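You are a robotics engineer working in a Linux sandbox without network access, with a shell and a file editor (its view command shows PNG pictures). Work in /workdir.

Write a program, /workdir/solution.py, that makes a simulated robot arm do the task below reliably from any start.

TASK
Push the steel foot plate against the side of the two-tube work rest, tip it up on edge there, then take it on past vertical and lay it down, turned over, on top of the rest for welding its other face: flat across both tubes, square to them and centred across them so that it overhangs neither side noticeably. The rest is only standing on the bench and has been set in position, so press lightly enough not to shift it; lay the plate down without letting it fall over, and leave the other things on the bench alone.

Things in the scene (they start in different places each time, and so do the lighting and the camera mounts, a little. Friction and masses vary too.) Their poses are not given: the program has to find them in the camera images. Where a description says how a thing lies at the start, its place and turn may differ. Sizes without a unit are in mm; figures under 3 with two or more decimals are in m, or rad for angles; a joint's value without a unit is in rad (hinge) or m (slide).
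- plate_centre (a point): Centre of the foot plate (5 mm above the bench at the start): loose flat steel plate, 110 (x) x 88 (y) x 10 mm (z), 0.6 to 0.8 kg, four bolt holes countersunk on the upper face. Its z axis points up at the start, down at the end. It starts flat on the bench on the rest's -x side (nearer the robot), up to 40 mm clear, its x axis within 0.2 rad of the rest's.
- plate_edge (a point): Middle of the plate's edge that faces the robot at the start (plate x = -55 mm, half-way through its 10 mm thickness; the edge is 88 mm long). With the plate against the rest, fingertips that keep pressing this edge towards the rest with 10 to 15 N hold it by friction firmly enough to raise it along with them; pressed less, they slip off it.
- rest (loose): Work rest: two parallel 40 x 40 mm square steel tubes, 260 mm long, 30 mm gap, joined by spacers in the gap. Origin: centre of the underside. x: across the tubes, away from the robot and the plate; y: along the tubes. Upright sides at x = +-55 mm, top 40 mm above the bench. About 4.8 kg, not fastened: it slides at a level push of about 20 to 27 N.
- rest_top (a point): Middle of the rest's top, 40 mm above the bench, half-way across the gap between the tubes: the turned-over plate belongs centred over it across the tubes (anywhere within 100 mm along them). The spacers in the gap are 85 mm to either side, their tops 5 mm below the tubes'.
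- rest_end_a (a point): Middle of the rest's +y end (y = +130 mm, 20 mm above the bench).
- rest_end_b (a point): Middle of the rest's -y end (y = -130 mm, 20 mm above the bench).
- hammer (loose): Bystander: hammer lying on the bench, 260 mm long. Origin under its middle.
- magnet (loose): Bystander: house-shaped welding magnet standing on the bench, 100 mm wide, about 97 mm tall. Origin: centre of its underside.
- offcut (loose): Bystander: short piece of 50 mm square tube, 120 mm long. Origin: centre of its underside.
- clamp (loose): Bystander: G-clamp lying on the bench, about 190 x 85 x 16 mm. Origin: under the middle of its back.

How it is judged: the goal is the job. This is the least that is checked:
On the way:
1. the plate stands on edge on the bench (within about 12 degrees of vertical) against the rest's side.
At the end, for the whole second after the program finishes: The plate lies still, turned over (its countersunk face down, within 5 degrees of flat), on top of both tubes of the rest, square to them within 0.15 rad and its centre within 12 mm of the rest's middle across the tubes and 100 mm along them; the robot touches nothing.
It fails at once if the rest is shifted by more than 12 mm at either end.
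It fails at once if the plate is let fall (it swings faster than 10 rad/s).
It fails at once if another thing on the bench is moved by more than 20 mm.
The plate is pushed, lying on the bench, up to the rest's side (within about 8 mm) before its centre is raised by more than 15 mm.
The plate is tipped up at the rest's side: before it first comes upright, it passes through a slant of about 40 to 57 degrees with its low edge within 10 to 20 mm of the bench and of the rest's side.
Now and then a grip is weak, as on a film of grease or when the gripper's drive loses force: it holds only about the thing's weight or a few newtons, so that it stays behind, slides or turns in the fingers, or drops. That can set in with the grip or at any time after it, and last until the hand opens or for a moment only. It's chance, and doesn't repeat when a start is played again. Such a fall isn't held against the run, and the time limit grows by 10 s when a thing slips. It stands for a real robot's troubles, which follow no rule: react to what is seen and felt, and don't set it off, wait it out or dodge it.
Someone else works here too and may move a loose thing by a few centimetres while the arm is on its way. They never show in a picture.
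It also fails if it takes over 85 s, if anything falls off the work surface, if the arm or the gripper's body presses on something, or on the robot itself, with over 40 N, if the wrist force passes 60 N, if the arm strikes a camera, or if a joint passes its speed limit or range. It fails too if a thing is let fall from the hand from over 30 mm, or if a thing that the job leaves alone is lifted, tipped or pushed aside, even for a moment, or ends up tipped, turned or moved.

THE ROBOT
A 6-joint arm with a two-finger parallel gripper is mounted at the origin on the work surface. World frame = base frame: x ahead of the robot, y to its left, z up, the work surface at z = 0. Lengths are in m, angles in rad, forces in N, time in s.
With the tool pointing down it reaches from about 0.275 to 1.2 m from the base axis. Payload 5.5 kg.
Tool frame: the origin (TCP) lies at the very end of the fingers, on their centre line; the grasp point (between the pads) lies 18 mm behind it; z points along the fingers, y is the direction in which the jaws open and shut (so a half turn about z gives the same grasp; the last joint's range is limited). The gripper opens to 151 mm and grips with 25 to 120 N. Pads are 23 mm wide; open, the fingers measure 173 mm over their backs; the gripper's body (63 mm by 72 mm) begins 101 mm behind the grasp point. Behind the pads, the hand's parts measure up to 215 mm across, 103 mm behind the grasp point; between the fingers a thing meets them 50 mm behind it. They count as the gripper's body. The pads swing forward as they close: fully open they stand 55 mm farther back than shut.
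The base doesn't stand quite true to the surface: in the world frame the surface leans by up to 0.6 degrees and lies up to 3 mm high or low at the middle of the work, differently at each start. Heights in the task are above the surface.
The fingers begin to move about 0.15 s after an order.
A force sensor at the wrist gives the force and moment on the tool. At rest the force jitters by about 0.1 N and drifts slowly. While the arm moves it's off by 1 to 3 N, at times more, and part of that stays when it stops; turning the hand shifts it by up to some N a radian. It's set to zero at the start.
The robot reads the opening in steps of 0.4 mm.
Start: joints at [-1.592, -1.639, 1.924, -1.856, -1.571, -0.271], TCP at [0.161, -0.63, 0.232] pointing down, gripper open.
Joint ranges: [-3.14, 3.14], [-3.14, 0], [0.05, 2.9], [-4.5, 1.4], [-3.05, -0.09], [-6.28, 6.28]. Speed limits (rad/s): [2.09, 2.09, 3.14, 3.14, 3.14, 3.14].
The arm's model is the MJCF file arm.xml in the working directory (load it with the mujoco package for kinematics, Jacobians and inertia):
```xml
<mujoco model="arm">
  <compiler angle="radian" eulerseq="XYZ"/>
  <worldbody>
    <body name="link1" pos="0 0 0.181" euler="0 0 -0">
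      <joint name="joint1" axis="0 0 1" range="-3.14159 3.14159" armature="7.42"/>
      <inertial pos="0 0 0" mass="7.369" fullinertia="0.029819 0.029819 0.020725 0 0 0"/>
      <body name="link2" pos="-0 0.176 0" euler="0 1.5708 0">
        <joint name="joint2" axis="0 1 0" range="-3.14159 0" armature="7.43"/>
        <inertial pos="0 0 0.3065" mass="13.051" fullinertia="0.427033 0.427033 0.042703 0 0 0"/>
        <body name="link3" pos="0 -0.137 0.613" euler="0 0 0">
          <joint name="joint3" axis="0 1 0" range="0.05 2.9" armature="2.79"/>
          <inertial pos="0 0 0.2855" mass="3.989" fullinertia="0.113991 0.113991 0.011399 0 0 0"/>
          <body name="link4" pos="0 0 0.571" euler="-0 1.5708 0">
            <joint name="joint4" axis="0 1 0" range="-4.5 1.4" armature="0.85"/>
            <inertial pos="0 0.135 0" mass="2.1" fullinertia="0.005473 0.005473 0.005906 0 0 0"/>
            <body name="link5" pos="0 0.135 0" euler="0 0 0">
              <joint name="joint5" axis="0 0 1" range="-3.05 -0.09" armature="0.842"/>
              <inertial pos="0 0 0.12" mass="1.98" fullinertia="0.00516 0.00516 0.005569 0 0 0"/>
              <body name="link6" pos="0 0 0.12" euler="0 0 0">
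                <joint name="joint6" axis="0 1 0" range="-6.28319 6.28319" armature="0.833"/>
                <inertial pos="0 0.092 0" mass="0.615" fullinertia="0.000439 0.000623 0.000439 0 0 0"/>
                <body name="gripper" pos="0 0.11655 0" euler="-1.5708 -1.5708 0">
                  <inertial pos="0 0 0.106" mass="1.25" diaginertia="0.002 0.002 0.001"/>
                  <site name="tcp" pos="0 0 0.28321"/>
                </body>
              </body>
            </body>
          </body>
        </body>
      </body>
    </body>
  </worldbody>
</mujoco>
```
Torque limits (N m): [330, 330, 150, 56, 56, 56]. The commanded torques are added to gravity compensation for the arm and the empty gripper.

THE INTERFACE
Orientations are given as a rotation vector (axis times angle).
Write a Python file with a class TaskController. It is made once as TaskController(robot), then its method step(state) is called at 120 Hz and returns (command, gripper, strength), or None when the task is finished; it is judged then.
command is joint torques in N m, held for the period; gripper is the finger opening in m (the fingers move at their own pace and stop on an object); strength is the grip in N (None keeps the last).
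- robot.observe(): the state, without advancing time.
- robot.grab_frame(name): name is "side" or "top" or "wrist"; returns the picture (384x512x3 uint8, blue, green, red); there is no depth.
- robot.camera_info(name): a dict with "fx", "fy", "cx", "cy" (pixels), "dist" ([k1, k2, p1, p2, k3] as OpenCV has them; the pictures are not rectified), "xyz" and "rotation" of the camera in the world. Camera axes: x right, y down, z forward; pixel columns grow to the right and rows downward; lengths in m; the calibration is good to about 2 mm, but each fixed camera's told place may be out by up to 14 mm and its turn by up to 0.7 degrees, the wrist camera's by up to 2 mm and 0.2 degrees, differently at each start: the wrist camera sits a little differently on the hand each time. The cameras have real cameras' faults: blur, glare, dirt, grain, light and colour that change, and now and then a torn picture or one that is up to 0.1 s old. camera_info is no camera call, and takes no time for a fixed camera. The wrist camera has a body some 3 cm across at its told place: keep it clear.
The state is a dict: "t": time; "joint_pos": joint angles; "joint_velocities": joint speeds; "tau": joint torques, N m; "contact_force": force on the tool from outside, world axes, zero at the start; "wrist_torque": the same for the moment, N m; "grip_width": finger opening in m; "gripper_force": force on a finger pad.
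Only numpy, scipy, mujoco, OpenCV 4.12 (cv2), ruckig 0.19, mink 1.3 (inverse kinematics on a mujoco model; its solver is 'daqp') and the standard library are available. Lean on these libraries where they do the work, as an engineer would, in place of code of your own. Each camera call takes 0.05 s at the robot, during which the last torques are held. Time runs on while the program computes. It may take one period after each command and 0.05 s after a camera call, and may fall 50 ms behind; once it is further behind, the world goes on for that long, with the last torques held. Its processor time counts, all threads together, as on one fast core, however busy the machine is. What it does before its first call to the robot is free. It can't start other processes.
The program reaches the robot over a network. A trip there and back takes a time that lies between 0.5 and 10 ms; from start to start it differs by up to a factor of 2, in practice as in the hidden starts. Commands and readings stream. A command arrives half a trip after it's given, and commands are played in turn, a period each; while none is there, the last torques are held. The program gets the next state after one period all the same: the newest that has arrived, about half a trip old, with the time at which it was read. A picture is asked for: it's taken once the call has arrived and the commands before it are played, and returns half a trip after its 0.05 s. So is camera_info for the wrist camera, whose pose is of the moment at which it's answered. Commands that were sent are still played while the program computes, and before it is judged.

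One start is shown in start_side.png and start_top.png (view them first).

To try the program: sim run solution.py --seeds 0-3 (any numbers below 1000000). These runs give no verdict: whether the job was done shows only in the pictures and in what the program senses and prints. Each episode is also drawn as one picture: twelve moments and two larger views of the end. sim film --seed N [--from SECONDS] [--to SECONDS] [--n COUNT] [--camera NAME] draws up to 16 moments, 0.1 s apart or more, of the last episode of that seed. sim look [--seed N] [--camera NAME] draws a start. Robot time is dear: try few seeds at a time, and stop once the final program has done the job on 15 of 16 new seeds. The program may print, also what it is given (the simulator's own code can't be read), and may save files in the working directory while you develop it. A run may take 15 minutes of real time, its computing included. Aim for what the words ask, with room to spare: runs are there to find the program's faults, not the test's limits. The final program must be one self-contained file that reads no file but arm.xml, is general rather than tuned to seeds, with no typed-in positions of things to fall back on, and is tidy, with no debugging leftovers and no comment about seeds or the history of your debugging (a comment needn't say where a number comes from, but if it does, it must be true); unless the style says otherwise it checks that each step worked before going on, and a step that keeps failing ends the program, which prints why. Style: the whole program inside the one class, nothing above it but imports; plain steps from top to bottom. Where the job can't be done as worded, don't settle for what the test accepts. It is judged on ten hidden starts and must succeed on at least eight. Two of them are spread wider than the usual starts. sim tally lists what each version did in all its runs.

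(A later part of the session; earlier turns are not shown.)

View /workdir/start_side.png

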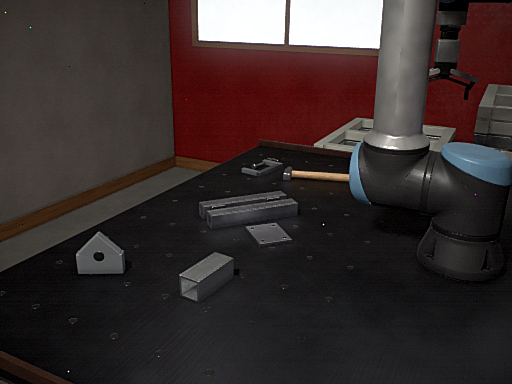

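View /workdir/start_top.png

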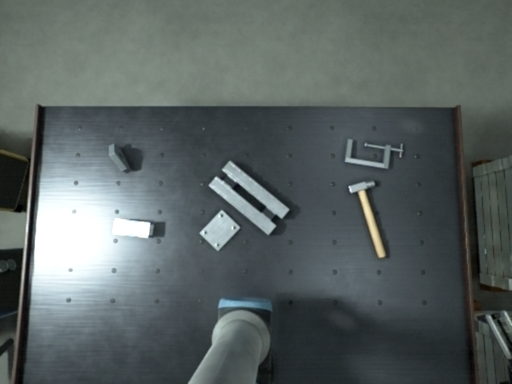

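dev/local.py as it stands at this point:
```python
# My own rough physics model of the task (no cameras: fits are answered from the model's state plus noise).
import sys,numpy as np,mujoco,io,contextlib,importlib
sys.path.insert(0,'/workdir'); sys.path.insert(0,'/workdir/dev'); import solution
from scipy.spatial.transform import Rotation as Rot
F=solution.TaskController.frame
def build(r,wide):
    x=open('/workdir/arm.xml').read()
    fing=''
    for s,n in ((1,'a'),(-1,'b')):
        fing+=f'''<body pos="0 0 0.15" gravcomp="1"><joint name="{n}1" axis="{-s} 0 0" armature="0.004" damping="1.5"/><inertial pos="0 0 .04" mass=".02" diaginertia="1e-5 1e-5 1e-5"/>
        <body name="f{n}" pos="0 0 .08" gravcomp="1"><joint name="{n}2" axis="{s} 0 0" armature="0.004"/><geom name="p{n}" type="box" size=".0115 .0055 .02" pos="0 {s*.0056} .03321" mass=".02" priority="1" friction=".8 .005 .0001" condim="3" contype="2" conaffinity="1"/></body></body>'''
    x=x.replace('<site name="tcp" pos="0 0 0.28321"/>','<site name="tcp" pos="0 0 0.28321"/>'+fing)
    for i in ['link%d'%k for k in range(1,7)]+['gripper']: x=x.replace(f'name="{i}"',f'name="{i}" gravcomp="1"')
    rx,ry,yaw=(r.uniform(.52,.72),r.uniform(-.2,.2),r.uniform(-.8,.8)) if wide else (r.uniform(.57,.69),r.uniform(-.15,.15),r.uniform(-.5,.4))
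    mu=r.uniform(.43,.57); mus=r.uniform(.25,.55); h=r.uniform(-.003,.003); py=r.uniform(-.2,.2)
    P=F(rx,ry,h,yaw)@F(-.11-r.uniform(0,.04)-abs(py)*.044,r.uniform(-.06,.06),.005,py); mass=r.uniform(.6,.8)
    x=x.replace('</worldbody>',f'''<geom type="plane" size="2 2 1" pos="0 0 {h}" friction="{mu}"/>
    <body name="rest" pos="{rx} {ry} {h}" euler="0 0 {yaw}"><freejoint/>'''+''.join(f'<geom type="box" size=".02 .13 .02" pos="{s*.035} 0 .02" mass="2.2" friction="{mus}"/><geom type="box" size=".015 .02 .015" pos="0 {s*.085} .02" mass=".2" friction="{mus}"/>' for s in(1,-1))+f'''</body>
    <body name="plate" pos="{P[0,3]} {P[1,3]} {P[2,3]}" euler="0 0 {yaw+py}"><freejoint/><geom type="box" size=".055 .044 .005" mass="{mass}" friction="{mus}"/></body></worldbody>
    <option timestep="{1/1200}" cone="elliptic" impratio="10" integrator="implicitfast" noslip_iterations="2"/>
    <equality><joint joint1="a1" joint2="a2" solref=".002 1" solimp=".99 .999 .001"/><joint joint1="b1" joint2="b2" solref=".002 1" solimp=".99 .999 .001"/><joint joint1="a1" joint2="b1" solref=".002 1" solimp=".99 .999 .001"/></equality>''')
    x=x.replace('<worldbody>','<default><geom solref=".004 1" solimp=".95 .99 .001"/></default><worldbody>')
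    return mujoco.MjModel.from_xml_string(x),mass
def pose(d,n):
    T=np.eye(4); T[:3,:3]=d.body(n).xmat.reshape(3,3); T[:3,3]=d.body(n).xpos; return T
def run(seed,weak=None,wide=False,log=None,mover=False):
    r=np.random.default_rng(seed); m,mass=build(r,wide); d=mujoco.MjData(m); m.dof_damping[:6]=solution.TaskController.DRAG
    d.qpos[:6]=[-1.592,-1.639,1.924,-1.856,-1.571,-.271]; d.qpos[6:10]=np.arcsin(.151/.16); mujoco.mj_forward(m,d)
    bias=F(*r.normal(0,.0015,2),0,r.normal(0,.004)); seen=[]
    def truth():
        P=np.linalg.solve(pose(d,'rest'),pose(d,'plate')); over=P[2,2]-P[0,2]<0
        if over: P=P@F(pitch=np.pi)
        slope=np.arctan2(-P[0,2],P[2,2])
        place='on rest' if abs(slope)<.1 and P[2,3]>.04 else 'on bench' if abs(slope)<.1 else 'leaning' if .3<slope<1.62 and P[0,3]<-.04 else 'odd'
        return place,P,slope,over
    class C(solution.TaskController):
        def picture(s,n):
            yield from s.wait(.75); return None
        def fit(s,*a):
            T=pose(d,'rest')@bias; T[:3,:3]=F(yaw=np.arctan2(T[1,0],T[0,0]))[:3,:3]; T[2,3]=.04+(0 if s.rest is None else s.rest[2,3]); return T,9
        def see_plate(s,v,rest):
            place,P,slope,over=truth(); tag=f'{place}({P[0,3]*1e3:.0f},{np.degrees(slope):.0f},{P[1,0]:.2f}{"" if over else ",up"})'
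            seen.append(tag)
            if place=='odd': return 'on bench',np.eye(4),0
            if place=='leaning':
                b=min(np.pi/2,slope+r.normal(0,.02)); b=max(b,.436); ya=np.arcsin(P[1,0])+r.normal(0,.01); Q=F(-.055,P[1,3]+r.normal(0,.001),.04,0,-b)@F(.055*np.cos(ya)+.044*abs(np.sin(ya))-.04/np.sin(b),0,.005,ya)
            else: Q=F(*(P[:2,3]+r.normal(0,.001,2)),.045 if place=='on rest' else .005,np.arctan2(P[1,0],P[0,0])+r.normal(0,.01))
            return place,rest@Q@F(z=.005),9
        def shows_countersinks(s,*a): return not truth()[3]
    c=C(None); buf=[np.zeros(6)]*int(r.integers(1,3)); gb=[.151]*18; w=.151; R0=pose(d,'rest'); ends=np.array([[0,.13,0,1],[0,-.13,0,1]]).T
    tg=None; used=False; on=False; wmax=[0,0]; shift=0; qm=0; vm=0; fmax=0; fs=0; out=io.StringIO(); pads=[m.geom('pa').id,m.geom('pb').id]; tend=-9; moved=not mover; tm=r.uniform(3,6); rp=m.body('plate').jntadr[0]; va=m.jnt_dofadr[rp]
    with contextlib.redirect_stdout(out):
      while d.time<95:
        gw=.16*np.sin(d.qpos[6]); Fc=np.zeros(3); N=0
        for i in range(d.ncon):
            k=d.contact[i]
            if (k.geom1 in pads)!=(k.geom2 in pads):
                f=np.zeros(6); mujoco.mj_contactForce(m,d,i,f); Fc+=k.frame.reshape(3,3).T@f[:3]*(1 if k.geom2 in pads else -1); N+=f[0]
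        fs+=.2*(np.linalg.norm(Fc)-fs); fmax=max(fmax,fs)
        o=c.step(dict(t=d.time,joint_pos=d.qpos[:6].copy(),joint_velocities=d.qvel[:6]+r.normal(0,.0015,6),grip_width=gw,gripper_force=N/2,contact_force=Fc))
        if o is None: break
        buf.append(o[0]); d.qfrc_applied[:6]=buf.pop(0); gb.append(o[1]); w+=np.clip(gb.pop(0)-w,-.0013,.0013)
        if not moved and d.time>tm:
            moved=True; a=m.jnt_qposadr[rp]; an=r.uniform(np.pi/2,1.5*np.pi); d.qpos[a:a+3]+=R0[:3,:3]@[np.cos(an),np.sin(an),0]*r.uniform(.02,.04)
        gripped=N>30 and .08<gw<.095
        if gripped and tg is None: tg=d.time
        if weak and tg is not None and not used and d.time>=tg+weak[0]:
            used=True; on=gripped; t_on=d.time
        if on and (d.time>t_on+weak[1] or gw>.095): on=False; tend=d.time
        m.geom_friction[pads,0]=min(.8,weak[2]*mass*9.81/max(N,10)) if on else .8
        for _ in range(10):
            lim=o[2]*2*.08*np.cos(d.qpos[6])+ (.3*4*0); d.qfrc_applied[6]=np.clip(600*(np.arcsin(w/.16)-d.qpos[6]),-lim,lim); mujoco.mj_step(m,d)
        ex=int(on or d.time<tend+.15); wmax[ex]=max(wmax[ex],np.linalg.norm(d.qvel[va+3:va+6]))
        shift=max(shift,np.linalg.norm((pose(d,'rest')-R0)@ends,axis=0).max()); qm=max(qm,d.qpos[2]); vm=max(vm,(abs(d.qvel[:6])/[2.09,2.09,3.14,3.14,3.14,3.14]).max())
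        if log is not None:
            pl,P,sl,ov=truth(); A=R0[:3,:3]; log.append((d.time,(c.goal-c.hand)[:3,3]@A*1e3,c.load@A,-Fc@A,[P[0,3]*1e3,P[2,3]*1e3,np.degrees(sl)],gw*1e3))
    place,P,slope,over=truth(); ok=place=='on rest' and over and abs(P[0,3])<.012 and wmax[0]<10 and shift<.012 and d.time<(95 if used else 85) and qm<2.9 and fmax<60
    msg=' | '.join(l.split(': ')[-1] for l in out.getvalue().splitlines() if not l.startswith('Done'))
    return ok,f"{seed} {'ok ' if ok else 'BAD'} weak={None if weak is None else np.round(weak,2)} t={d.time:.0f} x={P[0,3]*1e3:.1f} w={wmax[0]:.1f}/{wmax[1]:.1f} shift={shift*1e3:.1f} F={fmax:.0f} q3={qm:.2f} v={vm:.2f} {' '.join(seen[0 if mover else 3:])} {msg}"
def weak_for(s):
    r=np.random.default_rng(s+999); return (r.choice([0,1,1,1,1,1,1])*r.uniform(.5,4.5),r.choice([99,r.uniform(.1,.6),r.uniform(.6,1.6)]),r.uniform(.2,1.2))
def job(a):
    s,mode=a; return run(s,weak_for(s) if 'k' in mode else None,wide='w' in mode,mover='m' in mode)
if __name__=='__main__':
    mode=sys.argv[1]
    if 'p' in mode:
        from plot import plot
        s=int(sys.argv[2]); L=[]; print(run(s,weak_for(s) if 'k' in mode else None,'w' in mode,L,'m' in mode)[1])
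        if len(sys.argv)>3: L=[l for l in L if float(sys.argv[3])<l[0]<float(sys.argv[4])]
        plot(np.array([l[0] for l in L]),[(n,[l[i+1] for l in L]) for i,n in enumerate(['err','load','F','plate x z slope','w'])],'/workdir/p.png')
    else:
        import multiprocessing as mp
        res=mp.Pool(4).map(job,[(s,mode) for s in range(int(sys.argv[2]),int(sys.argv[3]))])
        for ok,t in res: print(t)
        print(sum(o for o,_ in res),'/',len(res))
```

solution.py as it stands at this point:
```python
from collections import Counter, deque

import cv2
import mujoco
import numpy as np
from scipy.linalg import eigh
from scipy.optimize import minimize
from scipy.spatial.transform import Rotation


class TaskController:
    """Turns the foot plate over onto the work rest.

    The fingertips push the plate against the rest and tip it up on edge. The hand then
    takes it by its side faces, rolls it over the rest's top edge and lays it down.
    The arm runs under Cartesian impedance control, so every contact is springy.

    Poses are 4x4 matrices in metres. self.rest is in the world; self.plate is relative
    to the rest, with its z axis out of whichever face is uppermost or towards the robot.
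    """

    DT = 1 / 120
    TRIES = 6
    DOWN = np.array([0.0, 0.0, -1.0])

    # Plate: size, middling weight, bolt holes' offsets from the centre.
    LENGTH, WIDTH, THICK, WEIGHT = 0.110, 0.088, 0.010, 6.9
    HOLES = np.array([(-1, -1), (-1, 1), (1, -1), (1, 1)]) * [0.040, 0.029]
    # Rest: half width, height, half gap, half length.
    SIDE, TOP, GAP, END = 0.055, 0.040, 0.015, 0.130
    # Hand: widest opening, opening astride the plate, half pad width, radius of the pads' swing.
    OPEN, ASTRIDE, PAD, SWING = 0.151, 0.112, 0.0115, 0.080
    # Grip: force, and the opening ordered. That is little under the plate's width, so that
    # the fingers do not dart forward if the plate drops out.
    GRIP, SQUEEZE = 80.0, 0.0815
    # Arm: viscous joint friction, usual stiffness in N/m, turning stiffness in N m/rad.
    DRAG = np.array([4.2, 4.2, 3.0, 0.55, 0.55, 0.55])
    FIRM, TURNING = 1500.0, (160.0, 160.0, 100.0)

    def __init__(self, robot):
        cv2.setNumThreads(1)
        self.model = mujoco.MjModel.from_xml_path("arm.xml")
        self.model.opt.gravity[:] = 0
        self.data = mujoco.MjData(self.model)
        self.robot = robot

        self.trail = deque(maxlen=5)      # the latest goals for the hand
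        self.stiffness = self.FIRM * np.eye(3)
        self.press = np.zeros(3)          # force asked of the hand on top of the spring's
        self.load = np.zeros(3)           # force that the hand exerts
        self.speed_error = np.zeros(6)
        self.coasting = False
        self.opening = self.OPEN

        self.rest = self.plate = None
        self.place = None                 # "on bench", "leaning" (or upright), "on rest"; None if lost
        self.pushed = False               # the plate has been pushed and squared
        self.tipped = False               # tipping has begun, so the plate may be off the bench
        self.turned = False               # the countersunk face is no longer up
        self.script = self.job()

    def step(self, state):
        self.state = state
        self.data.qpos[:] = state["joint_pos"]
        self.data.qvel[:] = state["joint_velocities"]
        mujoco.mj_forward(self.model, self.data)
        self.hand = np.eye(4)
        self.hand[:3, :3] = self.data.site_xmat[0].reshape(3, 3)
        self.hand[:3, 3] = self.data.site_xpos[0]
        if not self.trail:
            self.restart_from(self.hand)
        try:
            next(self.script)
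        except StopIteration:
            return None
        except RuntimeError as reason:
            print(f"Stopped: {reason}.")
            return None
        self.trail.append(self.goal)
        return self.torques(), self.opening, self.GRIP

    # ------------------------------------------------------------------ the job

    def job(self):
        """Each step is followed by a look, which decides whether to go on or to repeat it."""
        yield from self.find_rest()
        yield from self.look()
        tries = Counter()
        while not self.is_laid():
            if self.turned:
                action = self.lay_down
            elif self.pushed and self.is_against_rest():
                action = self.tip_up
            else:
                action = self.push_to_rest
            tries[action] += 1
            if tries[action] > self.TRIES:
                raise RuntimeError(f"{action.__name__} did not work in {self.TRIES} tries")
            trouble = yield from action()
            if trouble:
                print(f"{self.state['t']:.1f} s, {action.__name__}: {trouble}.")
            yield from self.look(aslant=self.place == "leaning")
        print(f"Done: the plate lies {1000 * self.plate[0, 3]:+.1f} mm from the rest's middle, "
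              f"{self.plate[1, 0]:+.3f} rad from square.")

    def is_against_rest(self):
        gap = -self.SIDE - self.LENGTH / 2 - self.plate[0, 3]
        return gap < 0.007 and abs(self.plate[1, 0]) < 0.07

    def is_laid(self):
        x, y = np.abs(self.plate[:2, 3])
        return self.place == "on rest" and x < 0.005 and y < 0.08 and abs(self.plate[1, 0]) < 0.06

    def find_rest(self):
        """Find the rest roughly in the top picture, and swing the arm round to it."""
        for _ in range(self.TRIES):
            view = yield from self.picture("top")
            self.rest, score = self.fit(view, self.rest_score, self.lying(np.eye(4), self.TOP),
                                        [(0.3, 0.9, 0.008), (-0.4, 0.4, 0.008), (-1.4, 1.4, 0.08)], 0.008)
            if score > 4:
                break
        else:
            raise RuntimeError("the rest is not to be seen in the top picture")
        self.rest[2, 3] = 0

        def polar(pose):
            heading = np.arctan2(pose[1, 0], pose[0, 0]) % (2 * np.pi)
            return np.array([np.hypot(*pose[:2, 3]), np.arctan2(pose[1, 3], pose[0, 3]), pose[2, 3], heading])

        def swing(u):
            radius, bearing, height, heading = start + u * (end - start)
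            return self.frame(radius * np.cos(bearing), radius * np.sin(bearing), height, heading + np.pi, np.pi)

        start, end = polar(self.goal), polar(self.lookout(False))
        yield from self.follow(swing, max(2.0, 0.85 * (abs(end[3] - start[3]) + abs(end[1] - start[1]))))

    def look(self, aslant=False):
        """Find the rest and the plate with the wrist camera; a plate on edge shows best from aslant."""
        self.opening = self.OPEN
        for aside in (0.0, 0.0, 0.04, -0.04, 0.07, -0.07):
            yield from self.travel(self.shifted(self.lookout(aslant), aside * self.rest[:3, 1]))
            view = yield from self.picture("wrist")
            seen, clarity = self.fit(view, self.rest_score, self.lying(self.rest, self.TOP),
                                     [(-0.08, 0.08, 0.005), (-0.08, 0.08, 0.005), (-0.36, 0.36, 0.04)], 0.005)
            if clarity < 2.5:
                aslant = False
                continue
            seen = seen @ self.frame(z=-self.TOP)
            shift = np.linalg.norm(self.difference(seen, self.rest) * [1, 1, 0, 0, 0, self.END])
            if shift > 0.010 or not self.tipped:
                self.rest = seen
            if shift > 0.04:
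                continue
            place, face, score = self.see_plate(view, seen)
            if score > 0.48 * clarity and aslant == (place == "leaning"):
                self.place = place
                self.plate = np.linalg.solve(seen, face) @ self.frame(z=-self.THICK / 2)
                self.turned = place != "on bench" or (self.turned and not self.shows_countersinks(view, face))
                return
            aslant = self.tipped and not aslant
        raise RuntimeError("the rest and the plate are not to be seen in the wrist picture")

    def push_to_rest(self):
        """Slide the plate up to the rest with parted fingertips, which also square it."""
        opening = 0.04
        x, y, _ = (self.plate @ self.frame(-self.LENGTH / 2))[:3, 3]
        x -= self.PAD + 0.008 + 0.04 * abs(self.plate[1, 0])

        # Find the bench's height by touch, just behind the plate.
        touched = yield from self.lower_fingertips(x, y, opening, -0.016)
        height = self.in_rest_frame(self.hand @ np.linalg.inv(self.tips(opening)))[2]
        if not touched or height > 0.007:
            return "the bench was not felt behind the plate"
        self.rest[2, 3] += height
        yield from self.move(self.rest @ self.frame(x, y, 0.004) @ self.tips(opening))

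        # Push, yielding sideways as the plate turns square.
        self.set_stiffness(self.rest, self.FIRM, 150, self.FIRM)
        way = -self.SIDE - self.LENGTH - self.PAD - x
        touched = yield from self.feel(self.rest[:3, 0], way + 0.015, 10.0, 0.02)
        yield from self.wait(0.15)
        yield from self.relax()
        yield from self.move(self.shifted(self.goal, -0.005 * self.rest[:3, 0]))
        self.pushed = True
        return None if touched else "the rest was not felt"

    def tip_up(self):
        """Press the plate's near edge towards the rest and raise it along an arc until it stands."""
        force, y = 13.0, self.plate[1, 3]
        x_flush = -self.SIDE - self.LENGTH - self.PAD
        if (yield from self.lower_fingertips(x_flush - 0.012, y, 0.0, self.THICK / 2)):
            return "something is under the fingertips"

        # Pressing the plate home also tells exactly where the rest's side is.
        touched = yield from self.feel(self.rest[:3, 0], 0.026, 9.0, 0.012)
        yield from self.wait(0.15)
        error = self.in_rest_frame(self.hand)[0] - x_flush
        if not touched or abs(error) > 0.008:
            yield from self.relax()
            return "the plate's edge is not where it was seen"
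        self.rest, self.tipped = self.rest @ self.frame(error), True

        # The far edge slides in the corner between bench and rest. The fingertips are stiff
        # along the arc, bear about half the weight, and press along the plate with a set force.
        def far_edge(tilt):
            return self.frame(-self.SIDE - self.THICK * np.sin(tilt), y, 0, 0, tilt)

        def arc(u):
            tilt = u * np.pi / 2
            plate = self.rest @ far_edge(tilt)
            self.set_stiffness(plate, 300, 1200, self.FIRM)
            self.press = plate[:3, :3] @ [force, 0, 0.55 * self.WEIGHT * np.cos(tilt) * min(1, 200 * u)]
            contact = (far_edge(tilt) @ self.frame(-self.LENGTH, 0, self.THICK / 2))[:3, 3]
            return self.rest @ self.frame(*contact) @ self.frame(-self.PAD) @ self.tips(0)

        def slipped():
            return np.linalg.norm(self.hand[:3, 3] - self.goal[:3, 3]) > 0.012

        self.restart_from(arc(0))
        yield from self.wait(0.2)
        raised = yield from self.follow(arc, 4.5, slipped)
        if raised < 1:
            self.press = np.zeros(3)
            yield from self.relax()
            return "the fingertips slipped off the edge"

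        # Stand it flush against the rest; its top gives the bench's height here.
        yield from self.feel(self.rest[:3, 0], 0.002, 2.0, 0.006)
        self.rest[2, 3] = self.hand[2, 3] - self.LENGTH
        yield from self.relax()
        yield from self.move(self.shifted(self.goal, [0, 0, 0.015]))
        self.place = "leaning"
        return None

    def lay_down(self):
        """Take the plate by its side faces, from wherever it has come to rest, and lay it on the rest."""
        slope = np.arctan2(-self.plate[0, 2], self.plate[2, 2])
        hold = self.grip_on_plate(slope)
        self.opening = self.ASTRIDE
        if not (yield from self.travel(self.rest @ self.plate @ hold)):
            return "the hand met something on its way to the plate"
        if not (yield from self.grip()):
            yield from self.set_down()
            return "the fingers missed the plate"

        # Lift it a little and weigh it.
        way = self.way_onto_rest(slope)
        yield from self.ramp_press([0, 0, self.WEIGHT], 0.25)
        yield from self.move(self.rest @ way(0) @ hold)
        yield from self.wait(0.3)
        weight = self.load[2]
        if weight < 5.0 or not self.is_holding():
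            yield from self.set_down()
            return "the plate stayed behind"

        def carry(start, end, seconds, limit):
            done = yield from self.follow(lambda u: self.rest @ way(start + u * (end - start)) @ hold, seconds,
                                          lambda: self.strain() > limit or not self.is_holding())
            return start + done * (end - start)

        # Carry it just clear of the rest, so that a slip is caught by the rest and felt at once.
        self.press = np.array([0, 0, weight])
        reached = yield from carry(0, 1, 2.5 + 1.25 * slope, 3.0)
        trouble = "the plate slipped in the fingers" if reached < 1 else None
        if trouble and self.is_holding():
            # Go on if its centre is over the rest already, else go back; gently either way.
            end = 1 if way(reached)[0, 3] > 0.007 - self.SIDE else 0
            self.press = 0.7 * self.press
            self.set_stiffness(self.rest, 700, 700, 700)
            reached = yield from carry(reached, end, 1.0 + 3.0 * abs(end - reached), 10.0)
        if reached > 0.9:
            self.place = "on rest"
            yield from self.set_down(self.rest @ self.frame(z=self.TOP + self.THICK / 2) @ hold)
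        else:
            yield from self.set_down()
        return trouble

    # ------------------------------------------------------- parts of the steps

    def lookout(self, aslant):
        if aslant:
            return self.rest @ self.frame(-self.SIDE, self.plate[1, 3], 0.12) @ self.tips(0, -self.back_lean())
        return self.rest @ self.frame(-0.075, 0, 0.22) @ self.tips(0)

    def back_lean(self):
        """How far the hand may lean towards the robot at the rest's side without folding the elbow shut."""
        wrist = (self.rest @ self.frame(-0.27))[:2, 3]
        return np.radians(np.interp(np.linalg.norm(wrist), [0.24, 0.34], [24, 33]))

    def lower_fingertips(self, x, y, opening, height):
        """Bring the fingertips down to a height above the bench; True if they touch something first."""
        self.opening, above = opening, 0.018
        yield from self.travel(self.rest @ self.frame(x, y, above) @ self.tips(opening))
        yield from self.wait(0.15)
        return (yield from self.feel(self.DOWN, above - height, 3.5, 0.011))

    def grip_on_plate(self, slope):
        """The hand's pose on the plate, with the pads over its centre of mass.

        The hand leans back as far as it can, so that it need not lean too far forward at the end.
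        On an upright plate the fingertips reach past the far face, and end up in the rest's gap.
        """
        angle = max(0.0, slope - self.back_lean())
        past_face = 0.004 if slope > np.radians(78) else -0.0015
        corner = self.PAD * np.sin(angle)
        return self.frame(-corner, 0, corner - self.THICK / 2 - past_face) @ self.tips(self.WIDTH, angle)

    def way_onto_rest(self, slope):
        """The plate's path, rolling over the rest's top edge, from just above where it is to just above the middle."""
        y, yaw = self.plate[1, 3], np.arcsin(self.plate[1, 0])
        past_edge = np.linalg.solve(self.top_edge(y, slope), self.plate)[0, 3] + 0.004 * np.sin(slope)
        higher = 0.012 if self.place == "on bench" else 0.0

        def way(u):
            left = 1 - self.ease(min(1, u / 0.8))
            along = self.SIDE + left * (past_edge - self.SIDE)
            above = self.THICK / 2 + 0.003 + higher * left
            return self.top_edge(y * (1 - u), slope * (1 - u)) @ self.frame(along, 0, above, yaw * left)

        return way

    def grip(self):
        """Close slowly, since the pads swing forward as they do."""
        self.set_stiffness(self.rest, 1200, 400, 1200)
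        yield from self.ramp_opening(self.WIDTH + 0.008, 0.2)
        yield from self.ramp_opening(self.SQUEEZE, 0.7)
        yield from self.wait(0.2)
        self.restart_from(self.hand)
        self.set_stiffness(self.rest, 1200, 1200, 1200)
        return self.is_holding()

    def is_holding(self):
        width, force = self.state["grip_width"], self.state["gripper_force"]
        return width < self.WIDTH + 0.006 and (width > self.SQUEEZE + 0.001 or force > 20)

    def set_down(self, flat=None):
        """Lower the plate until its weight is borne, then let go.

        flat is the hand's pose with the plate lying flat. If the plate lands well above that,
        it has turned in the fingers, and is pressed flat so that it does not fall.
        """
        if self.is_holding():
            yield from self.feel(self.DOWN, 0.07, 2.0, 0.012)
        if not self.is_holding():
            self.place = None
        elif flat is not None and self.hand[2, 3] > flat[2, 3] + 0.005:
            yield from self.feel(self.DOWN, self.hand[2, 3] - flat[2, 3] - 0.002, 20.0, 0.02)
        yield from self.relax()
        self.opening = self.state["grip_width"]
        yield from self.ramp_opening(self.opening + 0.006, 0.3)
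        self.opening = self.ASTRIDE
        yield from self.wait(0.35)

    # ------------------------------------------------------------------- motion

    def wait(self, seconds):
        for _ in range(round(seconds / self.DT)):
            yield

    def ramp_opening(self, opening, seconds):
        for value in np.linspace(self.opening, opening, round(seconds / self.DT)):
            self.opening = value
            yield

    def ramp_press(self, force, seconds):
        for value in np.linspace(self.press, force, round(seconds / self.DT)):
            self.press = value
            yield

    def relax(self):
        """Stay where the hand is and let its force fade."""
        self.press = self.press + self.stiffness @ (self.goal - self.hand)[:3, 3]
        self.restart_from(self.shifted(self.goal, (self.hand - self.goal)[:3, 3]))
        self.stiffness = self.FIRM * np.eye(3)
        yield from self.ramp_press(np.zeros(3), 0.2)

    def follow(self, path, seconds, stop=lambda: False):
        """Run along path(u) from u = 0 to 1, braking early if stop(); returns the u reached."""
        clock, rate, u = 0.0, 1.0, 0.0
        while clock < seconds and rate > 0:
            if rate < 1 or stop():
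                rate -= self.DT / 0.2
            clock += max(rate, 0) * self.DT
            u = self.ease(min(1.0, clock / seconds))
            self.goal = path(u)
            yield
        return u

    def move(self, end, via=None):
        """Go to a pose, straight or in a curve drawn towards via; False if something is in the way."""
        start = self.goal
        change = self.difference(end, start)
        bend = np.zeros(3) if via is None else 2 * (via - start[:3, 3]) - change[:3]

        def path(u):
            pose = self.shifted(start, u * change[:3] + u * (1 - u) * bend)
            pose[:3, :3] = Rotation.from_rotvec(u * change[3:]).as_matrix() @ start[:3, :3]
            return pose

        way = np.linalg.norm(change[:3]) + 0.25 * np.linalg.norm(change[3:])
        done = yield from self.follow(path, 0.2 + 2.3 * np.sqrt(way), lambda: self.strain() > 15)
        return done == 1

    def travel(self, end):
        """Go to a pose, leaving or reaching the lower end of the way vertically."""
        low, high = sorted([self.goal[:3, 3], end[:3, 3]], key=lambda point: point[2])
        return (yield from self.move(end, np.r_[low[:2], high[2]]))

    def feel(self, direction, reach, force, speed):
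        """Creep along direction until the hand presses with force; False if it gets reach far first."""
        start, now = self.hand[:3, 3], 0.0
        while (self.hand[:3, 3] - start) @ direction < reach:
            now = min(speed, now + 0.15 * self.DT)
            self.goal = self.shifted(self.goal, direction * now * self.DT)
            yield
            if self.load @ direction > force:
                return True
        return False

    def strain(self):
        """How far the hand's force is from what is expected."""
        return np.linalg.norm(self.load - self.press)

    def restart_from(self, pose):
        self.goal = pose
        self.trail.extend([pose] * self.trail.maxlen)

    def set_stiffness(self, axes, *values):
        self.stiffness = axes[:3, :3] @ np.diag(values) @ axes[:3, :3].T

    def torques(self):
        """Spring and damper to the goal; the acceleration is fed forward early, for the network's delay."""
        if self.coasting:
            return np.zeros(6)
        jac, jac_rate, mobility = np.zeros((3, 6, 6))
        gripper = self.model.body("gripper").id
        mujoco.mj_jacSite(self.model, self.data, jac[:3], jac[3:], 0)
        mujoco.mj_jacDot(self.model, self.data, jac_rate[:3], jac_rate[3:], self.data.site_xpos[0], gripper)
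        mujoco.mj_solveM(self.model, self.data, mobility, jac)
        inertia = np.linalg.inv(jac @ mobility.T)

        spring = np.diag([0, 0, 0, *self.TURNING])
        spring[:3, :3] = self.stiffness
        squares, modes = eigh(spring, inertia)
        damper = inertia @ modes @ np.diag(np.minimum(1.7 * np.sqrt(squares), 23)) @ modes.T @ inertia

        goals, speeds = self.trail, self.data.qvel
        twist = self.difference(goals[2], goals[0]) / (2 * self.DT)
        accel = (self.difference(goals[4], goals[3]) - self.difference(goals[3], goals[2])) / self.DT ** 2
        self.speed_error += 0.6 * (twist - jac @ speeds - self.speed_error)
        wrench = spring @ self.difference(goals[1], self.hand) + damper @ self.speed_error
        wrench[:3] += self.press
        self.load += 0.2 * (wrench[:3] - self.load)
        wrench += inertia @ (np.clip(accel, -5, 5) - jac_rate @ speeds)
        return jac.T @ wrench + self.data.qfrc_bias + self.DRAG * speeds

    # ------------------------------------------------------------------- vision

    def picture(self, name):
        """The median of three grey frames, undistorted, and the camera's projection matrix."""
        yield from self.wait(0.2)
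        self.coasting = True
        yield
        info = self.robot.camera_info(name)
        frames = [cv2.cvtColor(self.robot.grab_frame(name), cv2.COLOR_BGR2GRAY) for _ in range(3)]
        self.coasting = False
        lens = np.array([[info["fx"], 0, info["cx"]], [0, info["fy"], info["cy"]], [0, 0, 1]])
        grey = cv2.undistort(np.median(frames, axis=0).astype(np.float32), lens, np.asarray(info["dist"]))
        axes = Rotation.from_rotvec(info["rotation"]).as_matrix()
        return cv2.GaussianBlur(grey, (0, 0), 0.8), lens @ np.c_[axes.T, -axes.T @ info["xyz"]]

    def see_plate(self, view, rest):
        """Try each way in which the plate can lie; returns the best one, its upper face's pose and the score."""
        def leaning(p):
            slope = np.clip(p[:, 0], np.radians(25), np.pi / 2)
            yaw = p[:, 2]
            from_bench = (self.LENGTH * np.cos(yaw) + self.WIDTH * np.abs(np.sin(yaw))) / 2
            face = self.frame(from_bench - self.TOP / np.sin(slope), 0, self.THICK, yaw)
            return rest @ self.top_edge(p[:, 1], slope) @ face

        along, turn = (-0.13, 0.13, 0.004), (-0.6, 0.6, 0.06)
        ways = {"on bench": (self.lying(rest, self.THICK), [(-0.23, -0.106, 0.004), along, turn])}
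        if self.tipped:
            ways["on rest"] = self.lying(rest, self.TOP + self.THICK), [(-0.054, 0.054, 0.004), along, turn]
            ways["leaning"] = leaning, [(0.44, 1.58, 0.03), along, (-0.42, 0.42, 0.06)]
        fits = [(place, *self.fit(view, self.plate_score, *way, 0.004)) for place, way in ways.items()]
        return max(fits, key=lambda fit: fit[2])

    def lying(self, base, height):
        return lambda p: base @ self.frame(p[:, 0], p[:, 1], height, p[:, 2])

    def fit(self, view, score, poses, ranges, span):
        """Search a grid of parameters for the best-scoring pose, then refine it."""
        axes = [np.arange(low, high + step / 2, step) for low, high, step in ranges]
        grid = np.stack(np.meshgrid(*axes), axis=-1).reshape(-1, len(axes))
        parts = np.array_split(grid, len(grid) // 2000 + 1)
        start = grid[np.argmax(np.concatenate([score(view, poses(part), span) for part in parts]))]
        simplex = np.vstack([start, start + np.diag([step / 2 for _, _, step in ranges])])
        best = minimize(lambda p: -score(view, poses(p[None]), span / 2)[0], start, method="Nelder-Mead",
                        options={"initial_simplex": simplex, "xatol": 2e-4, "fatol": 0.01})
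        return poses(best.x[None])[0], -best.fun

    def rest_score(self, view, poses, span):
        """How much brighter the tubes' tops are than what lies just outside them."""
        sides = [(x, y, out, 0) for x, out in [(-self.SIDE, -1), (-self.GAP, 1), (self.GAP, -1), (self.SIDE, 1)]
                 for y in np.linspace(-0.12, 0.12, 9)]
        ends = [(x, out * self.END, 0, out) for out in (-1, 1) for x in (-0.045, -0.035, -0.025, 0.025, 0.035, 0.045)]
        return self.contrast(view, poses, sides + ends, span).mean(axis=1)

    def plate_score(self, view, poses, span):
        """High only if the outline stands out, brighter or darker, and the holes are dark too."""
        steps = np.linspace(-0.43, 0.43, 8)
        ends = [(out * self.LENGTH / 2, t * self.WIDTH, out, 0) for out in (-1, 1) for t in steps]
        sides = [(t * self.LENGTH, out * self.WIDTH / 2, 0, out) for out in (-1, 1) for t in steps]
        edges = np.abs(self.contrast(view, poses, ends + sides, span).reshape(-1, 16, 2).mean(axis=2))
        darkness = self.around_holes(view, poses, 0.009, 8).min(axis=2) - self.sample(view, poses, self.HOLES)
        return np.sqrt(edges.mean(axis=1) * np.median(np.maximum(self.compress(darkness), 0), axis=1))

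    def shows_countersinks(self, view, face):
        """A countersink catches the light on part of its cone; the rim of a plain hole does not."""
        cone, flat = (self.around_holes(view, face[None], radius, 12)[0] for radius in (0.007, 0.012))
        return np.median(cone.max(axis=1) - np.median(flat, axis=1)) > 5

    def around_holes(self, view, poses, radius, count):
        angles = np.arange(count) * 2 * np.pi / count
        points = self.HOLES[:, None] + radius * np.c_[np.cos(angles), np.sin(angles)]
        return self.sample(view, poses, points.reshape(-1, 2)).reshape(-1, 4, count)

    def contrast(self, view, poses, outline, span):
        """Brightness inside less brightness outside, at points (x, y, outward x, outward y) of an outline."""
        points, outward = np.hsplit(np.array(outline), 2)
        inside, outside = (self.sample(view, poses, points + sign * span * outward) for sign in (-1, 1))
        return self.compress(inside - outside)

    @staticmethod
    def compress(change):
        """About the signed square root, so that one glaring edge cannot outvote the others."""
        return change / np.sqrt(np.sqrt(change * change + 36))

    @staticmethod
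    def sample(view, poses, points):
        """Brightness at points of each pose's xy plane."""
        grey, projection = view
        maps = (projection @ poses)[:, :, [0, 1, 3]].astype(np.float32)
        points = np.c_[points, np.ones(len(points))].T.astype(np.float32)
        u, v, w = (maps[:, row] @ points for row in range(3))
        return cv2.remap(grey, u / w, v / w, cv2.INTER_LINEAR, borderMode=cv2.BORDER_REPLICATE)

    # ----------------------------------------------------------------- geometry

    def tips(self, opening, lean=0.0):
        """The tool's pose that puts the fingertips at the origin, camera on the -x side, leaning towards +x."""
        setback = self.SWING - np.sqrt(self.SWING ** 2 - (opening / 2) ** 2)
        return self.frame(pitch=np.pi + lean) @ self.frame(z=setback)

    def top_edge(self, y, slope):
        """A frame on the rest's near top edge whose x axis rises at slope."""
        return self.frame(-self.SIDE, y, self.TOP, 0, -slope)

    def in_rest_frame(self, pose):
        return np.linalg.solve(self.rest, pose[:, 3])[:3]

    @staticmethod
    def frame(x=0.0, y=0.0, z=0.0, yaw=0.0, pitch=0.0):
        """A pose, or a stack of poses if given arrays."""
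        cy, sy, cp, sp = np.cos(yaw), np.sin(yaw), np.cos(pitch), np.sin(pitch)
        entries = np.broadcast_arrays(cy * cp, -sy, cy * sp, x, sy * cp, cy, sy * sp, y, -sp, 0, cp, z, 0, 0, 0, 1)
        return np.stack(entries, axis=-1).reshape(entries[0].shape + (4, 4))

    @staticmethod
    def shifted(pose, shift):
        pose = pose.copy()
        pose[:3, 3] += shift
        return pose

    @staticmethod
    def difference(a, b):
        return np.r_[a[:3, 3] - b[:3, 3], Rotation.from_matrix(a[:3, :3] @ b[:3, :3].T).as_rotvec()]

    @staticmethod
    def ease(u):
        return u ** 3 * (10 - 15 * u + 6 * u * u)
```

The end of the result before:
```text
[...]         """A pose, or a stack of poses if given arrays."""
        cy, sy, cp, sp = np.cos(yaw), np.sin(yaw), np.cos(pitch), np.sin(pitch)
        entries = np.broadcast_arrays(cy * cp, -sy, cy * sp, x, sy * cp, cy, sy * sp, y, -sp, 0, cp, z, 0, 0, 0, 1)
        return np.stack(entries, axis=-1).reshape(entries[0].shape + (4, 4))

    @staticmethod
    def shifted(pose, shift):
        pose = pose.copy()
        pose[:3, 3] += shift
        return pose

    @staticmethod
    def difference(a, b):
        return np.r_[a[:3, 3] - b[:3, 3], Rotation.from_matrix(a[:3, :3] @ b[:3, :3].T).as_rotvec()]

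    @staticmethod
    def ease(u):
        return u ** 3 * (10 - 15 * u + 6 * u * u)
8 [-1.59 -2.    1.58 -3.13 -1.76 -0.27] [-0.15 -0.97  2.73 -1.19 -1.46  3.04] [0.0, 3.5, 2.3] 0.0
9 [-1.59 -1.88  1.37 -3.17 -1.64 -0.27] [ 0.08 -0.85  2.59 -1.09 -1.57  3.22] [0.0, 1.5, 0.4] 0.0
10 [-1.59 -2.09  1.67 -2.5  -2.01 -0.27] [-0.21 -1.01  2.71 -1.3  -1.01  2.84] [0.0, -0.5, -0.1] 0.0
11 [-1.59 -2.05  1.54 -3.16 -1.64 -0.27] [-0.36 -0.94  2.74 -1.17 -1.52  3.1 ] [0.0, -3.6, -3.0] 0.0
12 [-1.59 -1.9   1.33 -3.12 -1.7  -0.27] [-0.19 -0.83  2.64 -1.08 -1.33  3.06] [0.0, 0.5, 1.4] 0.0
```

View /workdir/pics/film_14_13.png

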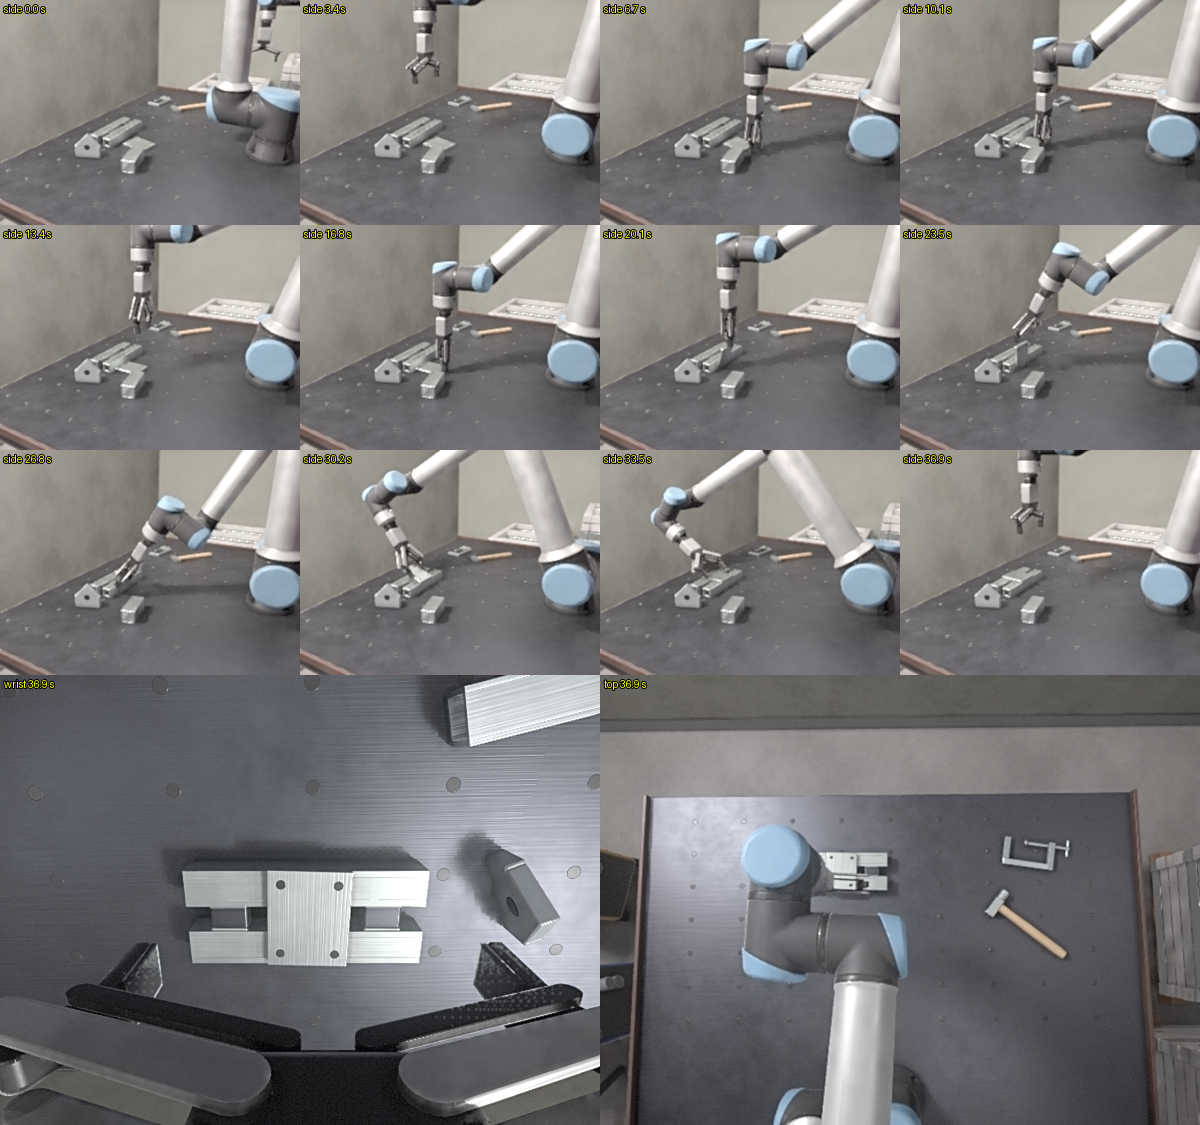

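```bash
cd /workdir; python - <<'E'
s=open('solution.py').read()
def rep(a,b):
    global s
    assert s.count(a)==1,a; s=s.replace(a,b)
a=s.index("    def job(self)"); b=s.index("    def is_laid")
s=s[:a]+'''    def job(self):
        yield from self.find_rest()
        yield from self.look()
        while not self.is_laid():         # goes round again only if the plate is back on the bench, face up
            while not self.turned and not self.is_against_rest():
                yield from self.attempt(self.push_to_rest)
            if not self.turned:
                yield from self.attempt(self.tip_up)
            while self.turned and not self.is_laid():
                yield from self.attempt(self.lay_down)
        print(f"Done: the plate lies {1000 * self.plate[0, 3]:+.1f} mm from the rest's middle, "
              f"{self.plate[1, 0]:+.3f} rad from square.")

    def attempt(self, action):
        """Do a step, say what went wrong in it, if anything, and look at what came of it."""
        name = action.__name__
        self.tries[name] += 1
        if self.tries[name] > self.TRIES:
            raise RuntimeError(f"{name} did not work in {self.TRIES} tries")
        trouble = yield from action()
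        if trouble:
            print(f"{self.state['t']:.1f} s, {name}: {trouble}.")
        yield from self.look(aslant=self.place == "leaning")

    def is_against_rest(self):
        gap = -self.SIDE - self.LENGTH / 2 - self.plate[0, 3]
        return self.pushed and gap < 0.007 and abs(self.plate[1, 0]) < 0.07

'''+s[b:]
rep("        self.script = self.job()","        self.tries = Counter()\n        self.script = self.job()")
rep("        return done == 1\n","        if done < 1:\n            yield from self.relax()\n        return done == 1\n")
rep("""        self.set_stiffness(self.rest, 1200, 400, 1200)""","""        self.set_stiffness(self.rest, 1200, 400, 1200)""")
rep("""            shift = np.linalg.norm(self.difference(seen""","""
            # Once the rest has been placed by touch, the picture overrules that only if it has moved.
            shift = np.linalg.norm(self.difference(seen""")
rep("""            place, face, score = self.see_plate""","""
            place, face, score = self.see_plate""")
rep("That is little under","That is just under")
open('solution.py','w').write(s)
s=open('dev/local.py').read()
rep("if not moved and d.time>tm:","if not moved and ((c.tries['tip_up'] and c.hand[2,3]<.1) if 'l' in sys.argv[1] else d.time>tm):")
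rep("an=r.uniform(np.pi/2,1.5*np.pi);","an=r.uniform(np.pi/2,1.5*np.pi) if 'l' not in sys.argv[1] else r.choice([-1,1])*r.uniform(np.pi/2,1.9);")
open('dev/local.py','w').write(s)
E
export OMP_NUM_THREADS=1 OPENBLAS_NUM_THREADS=1; python dev/local.py ml 500 524 | sed 's/ q3=[^ ]* v=[^ ]*//; s/weak=None//'; python dev/local.py wmk 600 680 > /tmp/k.txt; grep -E "BAD|F=[4-9][0-9] |/ 80|w=([5-9]|1[0-9])\.[0-9]/|t=[6-9]|missed|met|q3=2.8[4-9]" /tmp/k.txt
```

```text
500 ok   t=37 x=-0.2 w=1.2/0.0 shift=0.1 F=15 on bench(-145,0,-0.07,up) on bench(-110,0,-0.00,up) leaning(-60,90,-0.00) on rest(-0,0,-0.00) 
501 ok   t=50 x=-1.6 w=1.6/0.0 shift=0.2 F=17 on bench(-151,0,-0.17,up) on bench(-110,-0,-0.00,up) on bench(-121,0,-0.00,up) on bench(-110,-0,-0.00,up) leaning(-60,90,0.00) on rest(-2,0,-0.02) something is under the fingertips. | the plate slipped in the fingers.
502 ok   t=37 x=-0.6 w=0.9/0.0 shift=0.2 F=19 on bench(-151,-0,0.09,up) on bench(-110,0,-0.00,up) leaning(-60,90,0.00) on rest(-1,0,0.00) 
503 ok   t=36 x=-1.1 w=1.4/0.0 shift=0.3 F=40 on bench(-130,-0,0.13,up) on bench(-110,-0,-0.00,up) leaning(-60,90,0.00) on rest(-1,0,0.00) 
504 ok   t=37 x=-0.5 w=1.6/0.0 shift=0.2 F=23 on bench(-154,-0,0.15,up) on bench(-110,0,0.00,up) leaning(-60,90,0.00) on rest(-1,0,0.00) 
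505 ok   t=37 x=-3.1 w=0.9/0.0 shift=0.1 F=17 on bench(-131,0,-0.17,up) on bench(-112,0,-0.05,up) leaning(-60,90,0.00) on rest(-3,0,0.01) 
506 ok   t=50 x=-0.5 w=1.9/0.0 shift=0.2 F=25 on bench(-127,-0,0.20,up) on bench(-115,0,0.12,up) on bench(-113,0,0.08,up) on bench(-110,0,0.01,up) leaning(-60,90,0.00) on rest(-0,0,0.02) 
507 ok   t=35 x=-0.8 w=1.9/0.0 shift=0.1 F=15 on bench(-118,0,0.03,up) on bench(-110,-0,-0.00,up) leaning(-60,90,0.00) on rest(-1,0,0.00) 
508 ok   t=35 x=-1.5 w=0.7/0.0 shift=0.1 F=17 on bench(-134,-0,0.17,up) on bench(-110,0,0.00,up) leaning(-60,90,0.00) on rest(-1,0,-0.00) 
509 BAD  t=59 x=-0.9 w=10.7/0.0 shift=0.1 F=25 on bench(-125,0,-0.15,up) on bench(-113,0,-0.08,up) on bench(-111,0,-0.03,up) on bench(-115,-0,0.00,up) on bench(-110,0,0.00,up) leaning(-60,90,0.00) on rest(-1,0,-0.00) the fingertips slipped off the edge.
510 ok   t=38 x=-2.0 w=0.7/0.0 shift=0.1 F=15 on bench(-151,0,-0.13,up) on bench(-110,-0,0.00,up) leaning(-60,90,-0.00) on rest(-2,0,-0.00) 
511 ok   t=56 x=-2.1 w=0.9/0.0 shift=0.3 F=37 on bench(-117,0,-0.16,up) on bench(-116,-0,-0.14,up) on bench(-115,0,-0.11,up) on bench(-113,0,-0.07,up) on bench(-111,0,-0.02,up) leaning(-60,90,0.00) on rest(-2,0,-0.01) 
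512 ok   t=38 x=-1.7 w=0.9/0.0 shift=0.2 F=16 on bench(-136,-0,0.15,up) on bench(-110,0,-0.00,up) leaning(-60,90,-0.00) on rest(-2,0,0.00) the plate slipped in the fingers.
513 ok   t=37 x=-0.5 w=0.7/0.0 shift=0.0 F=26 on bench(-138,0,-0.16,up) on bench(-110,0,-0.00,up) leaning(-60,90,-0.00) on rest(-0,0,0.00) 
514 ok   t=36 x=-1.7 w=0.8/0.0 shift=0.2 F=23 on bench(-121,-0,0.10,up) on bench(-110,0,-0.00,up) leaning(-60,90,0.00) on rest(-2,0,-0.01) 
515 ok   t=49 x=-1.0 w=1.1/0.0 shift=0.1 F=22 on bench(-132,-0,0.19,up) on bench(-114,0,0.10,up) on bench(-113,0,0.08,up) on bench(-112,0,0.05,up) leaning(-60,90,0.00) on rest(-1,0,0.01) 
516 ok   t=38 x=-0.3 w=0.9/0.0 shift=0.2 F=16 on bench(-145,0,-0.14,up) on bench(-110,0,0.01,up) leaning(-60,90,0.00) on rest(-0,0,0.01) 
517 BAD  t=45 x=-0.4 w=10.5/0.0 shift=0.2 F=18 on bench(-122,0,-0.09,up) on bench(-110,-0,-0.00,up) on bench(-115,-0,0.00,up) leaning(-60,90,-0.00) on rest(-0,0,-0.00) the fingertips slipped off the edge.
518 ok   t=37 x=-2.0 w=0.7/0.0 shift=0.1 F=16 on bench(-137,-0,0.15,up) on bench(-110,-0,-0.00,up) leaning(-60,90,-0.00) on rest(-2,0,-0.01) 
519 ok   t=35 x=-0.7 w=0.8/0.0 shift=0.1 F=15 on bench(-113,0,-0.02,up) on bench(-110,0,-0.00,up) leaning(-60,90,-0.00) on rest(-1,0,-0.01) 
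520 ok   t=36 x=-1.0 w=1.3/0.0 shift=0.2 F=21 on bench(-125,-0,0.08,up) on bench(-110,0,-0.00,up) leaning(-60,90,0.00) on rest(-1,0,-0.01) 
521 ok   t=57 x=-1.4 w=2.0/0.0 shift=0.2 F=39 on bench(-121,0,-0.18,up) on bench(-116,0,-0.15,up) on bench(-115,0,-0.12,up) on bench(-113,0,-0.08,up) on bench(-111,0,-0.02,up) leaning(-60,90,0.00) on rest(-1,0,-0.01) 
522 BAD  t=44 x=0.0 w=10.9/0.0 shift=0.1 F=17 on bench(-119,-0,0.07,up) on bench(-110,0,0.00,up) on bench(-115,0,-0.01,up) leaning(-60,90,0.00) on rest(0,-0,0.01) the fingertips slipped off the edge.
523 ok   t=38 x=-0.8 w=1.6/0.0 shift=0.2 F=16 on bench(-146,0,-0.08,up) on bench(-110,-0,-0.00,up) leaning(-60,90,0.00) on rest(-1,0,-0.01) 
21 / 24
635 ok  weak=[3.11 0.14 0.32] t=45 x=1.1 w=9.2/10.9 shift=0.1 F=18 q3=2.52 v=0.70 on bench(-149,-0,0.08,up) on bench(-110,-0,-0.00,up) leaning(-60,90,0.00) leaning(-74,32,0.00) leaning(-74,32,0.00) on rest(1,-0,-0.00) the plate slipped in the fingers.
649 BAD weak=[ 4.45 99.    0.45] t=50 x=1.6 w=0.7/6.4 shift=0.2 F=66 q3=2.60 v=0.70 on bench(-132,-0,0.10,up) on bench(-152,-0,0.10,up) on bench(-110,0,0.01,up) leaning(-60,90,0.00) on rest(-4,0,0.01) on rest(2,-0,0.01) the bench was not felt behind the plate. | the plate slipped in the fingers.
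655 ok  weak=[ 1.85 99.    0.87] t=51 x=1.7 w=1.4/0.9 shift=0.2 F=42 q3=2.68 v=0.69 on bench(-122,0,-0.14,up) on bench(-145,0,-0.14,up) on bench(-110,-0,-0.00,up) leaning(-60,90,0.00) on rest(-35,0,-0.00) on rest(2,-0,0.01) the bench was not felt behind the plate. | the plate slipped in the fingers.
79 / 80
```

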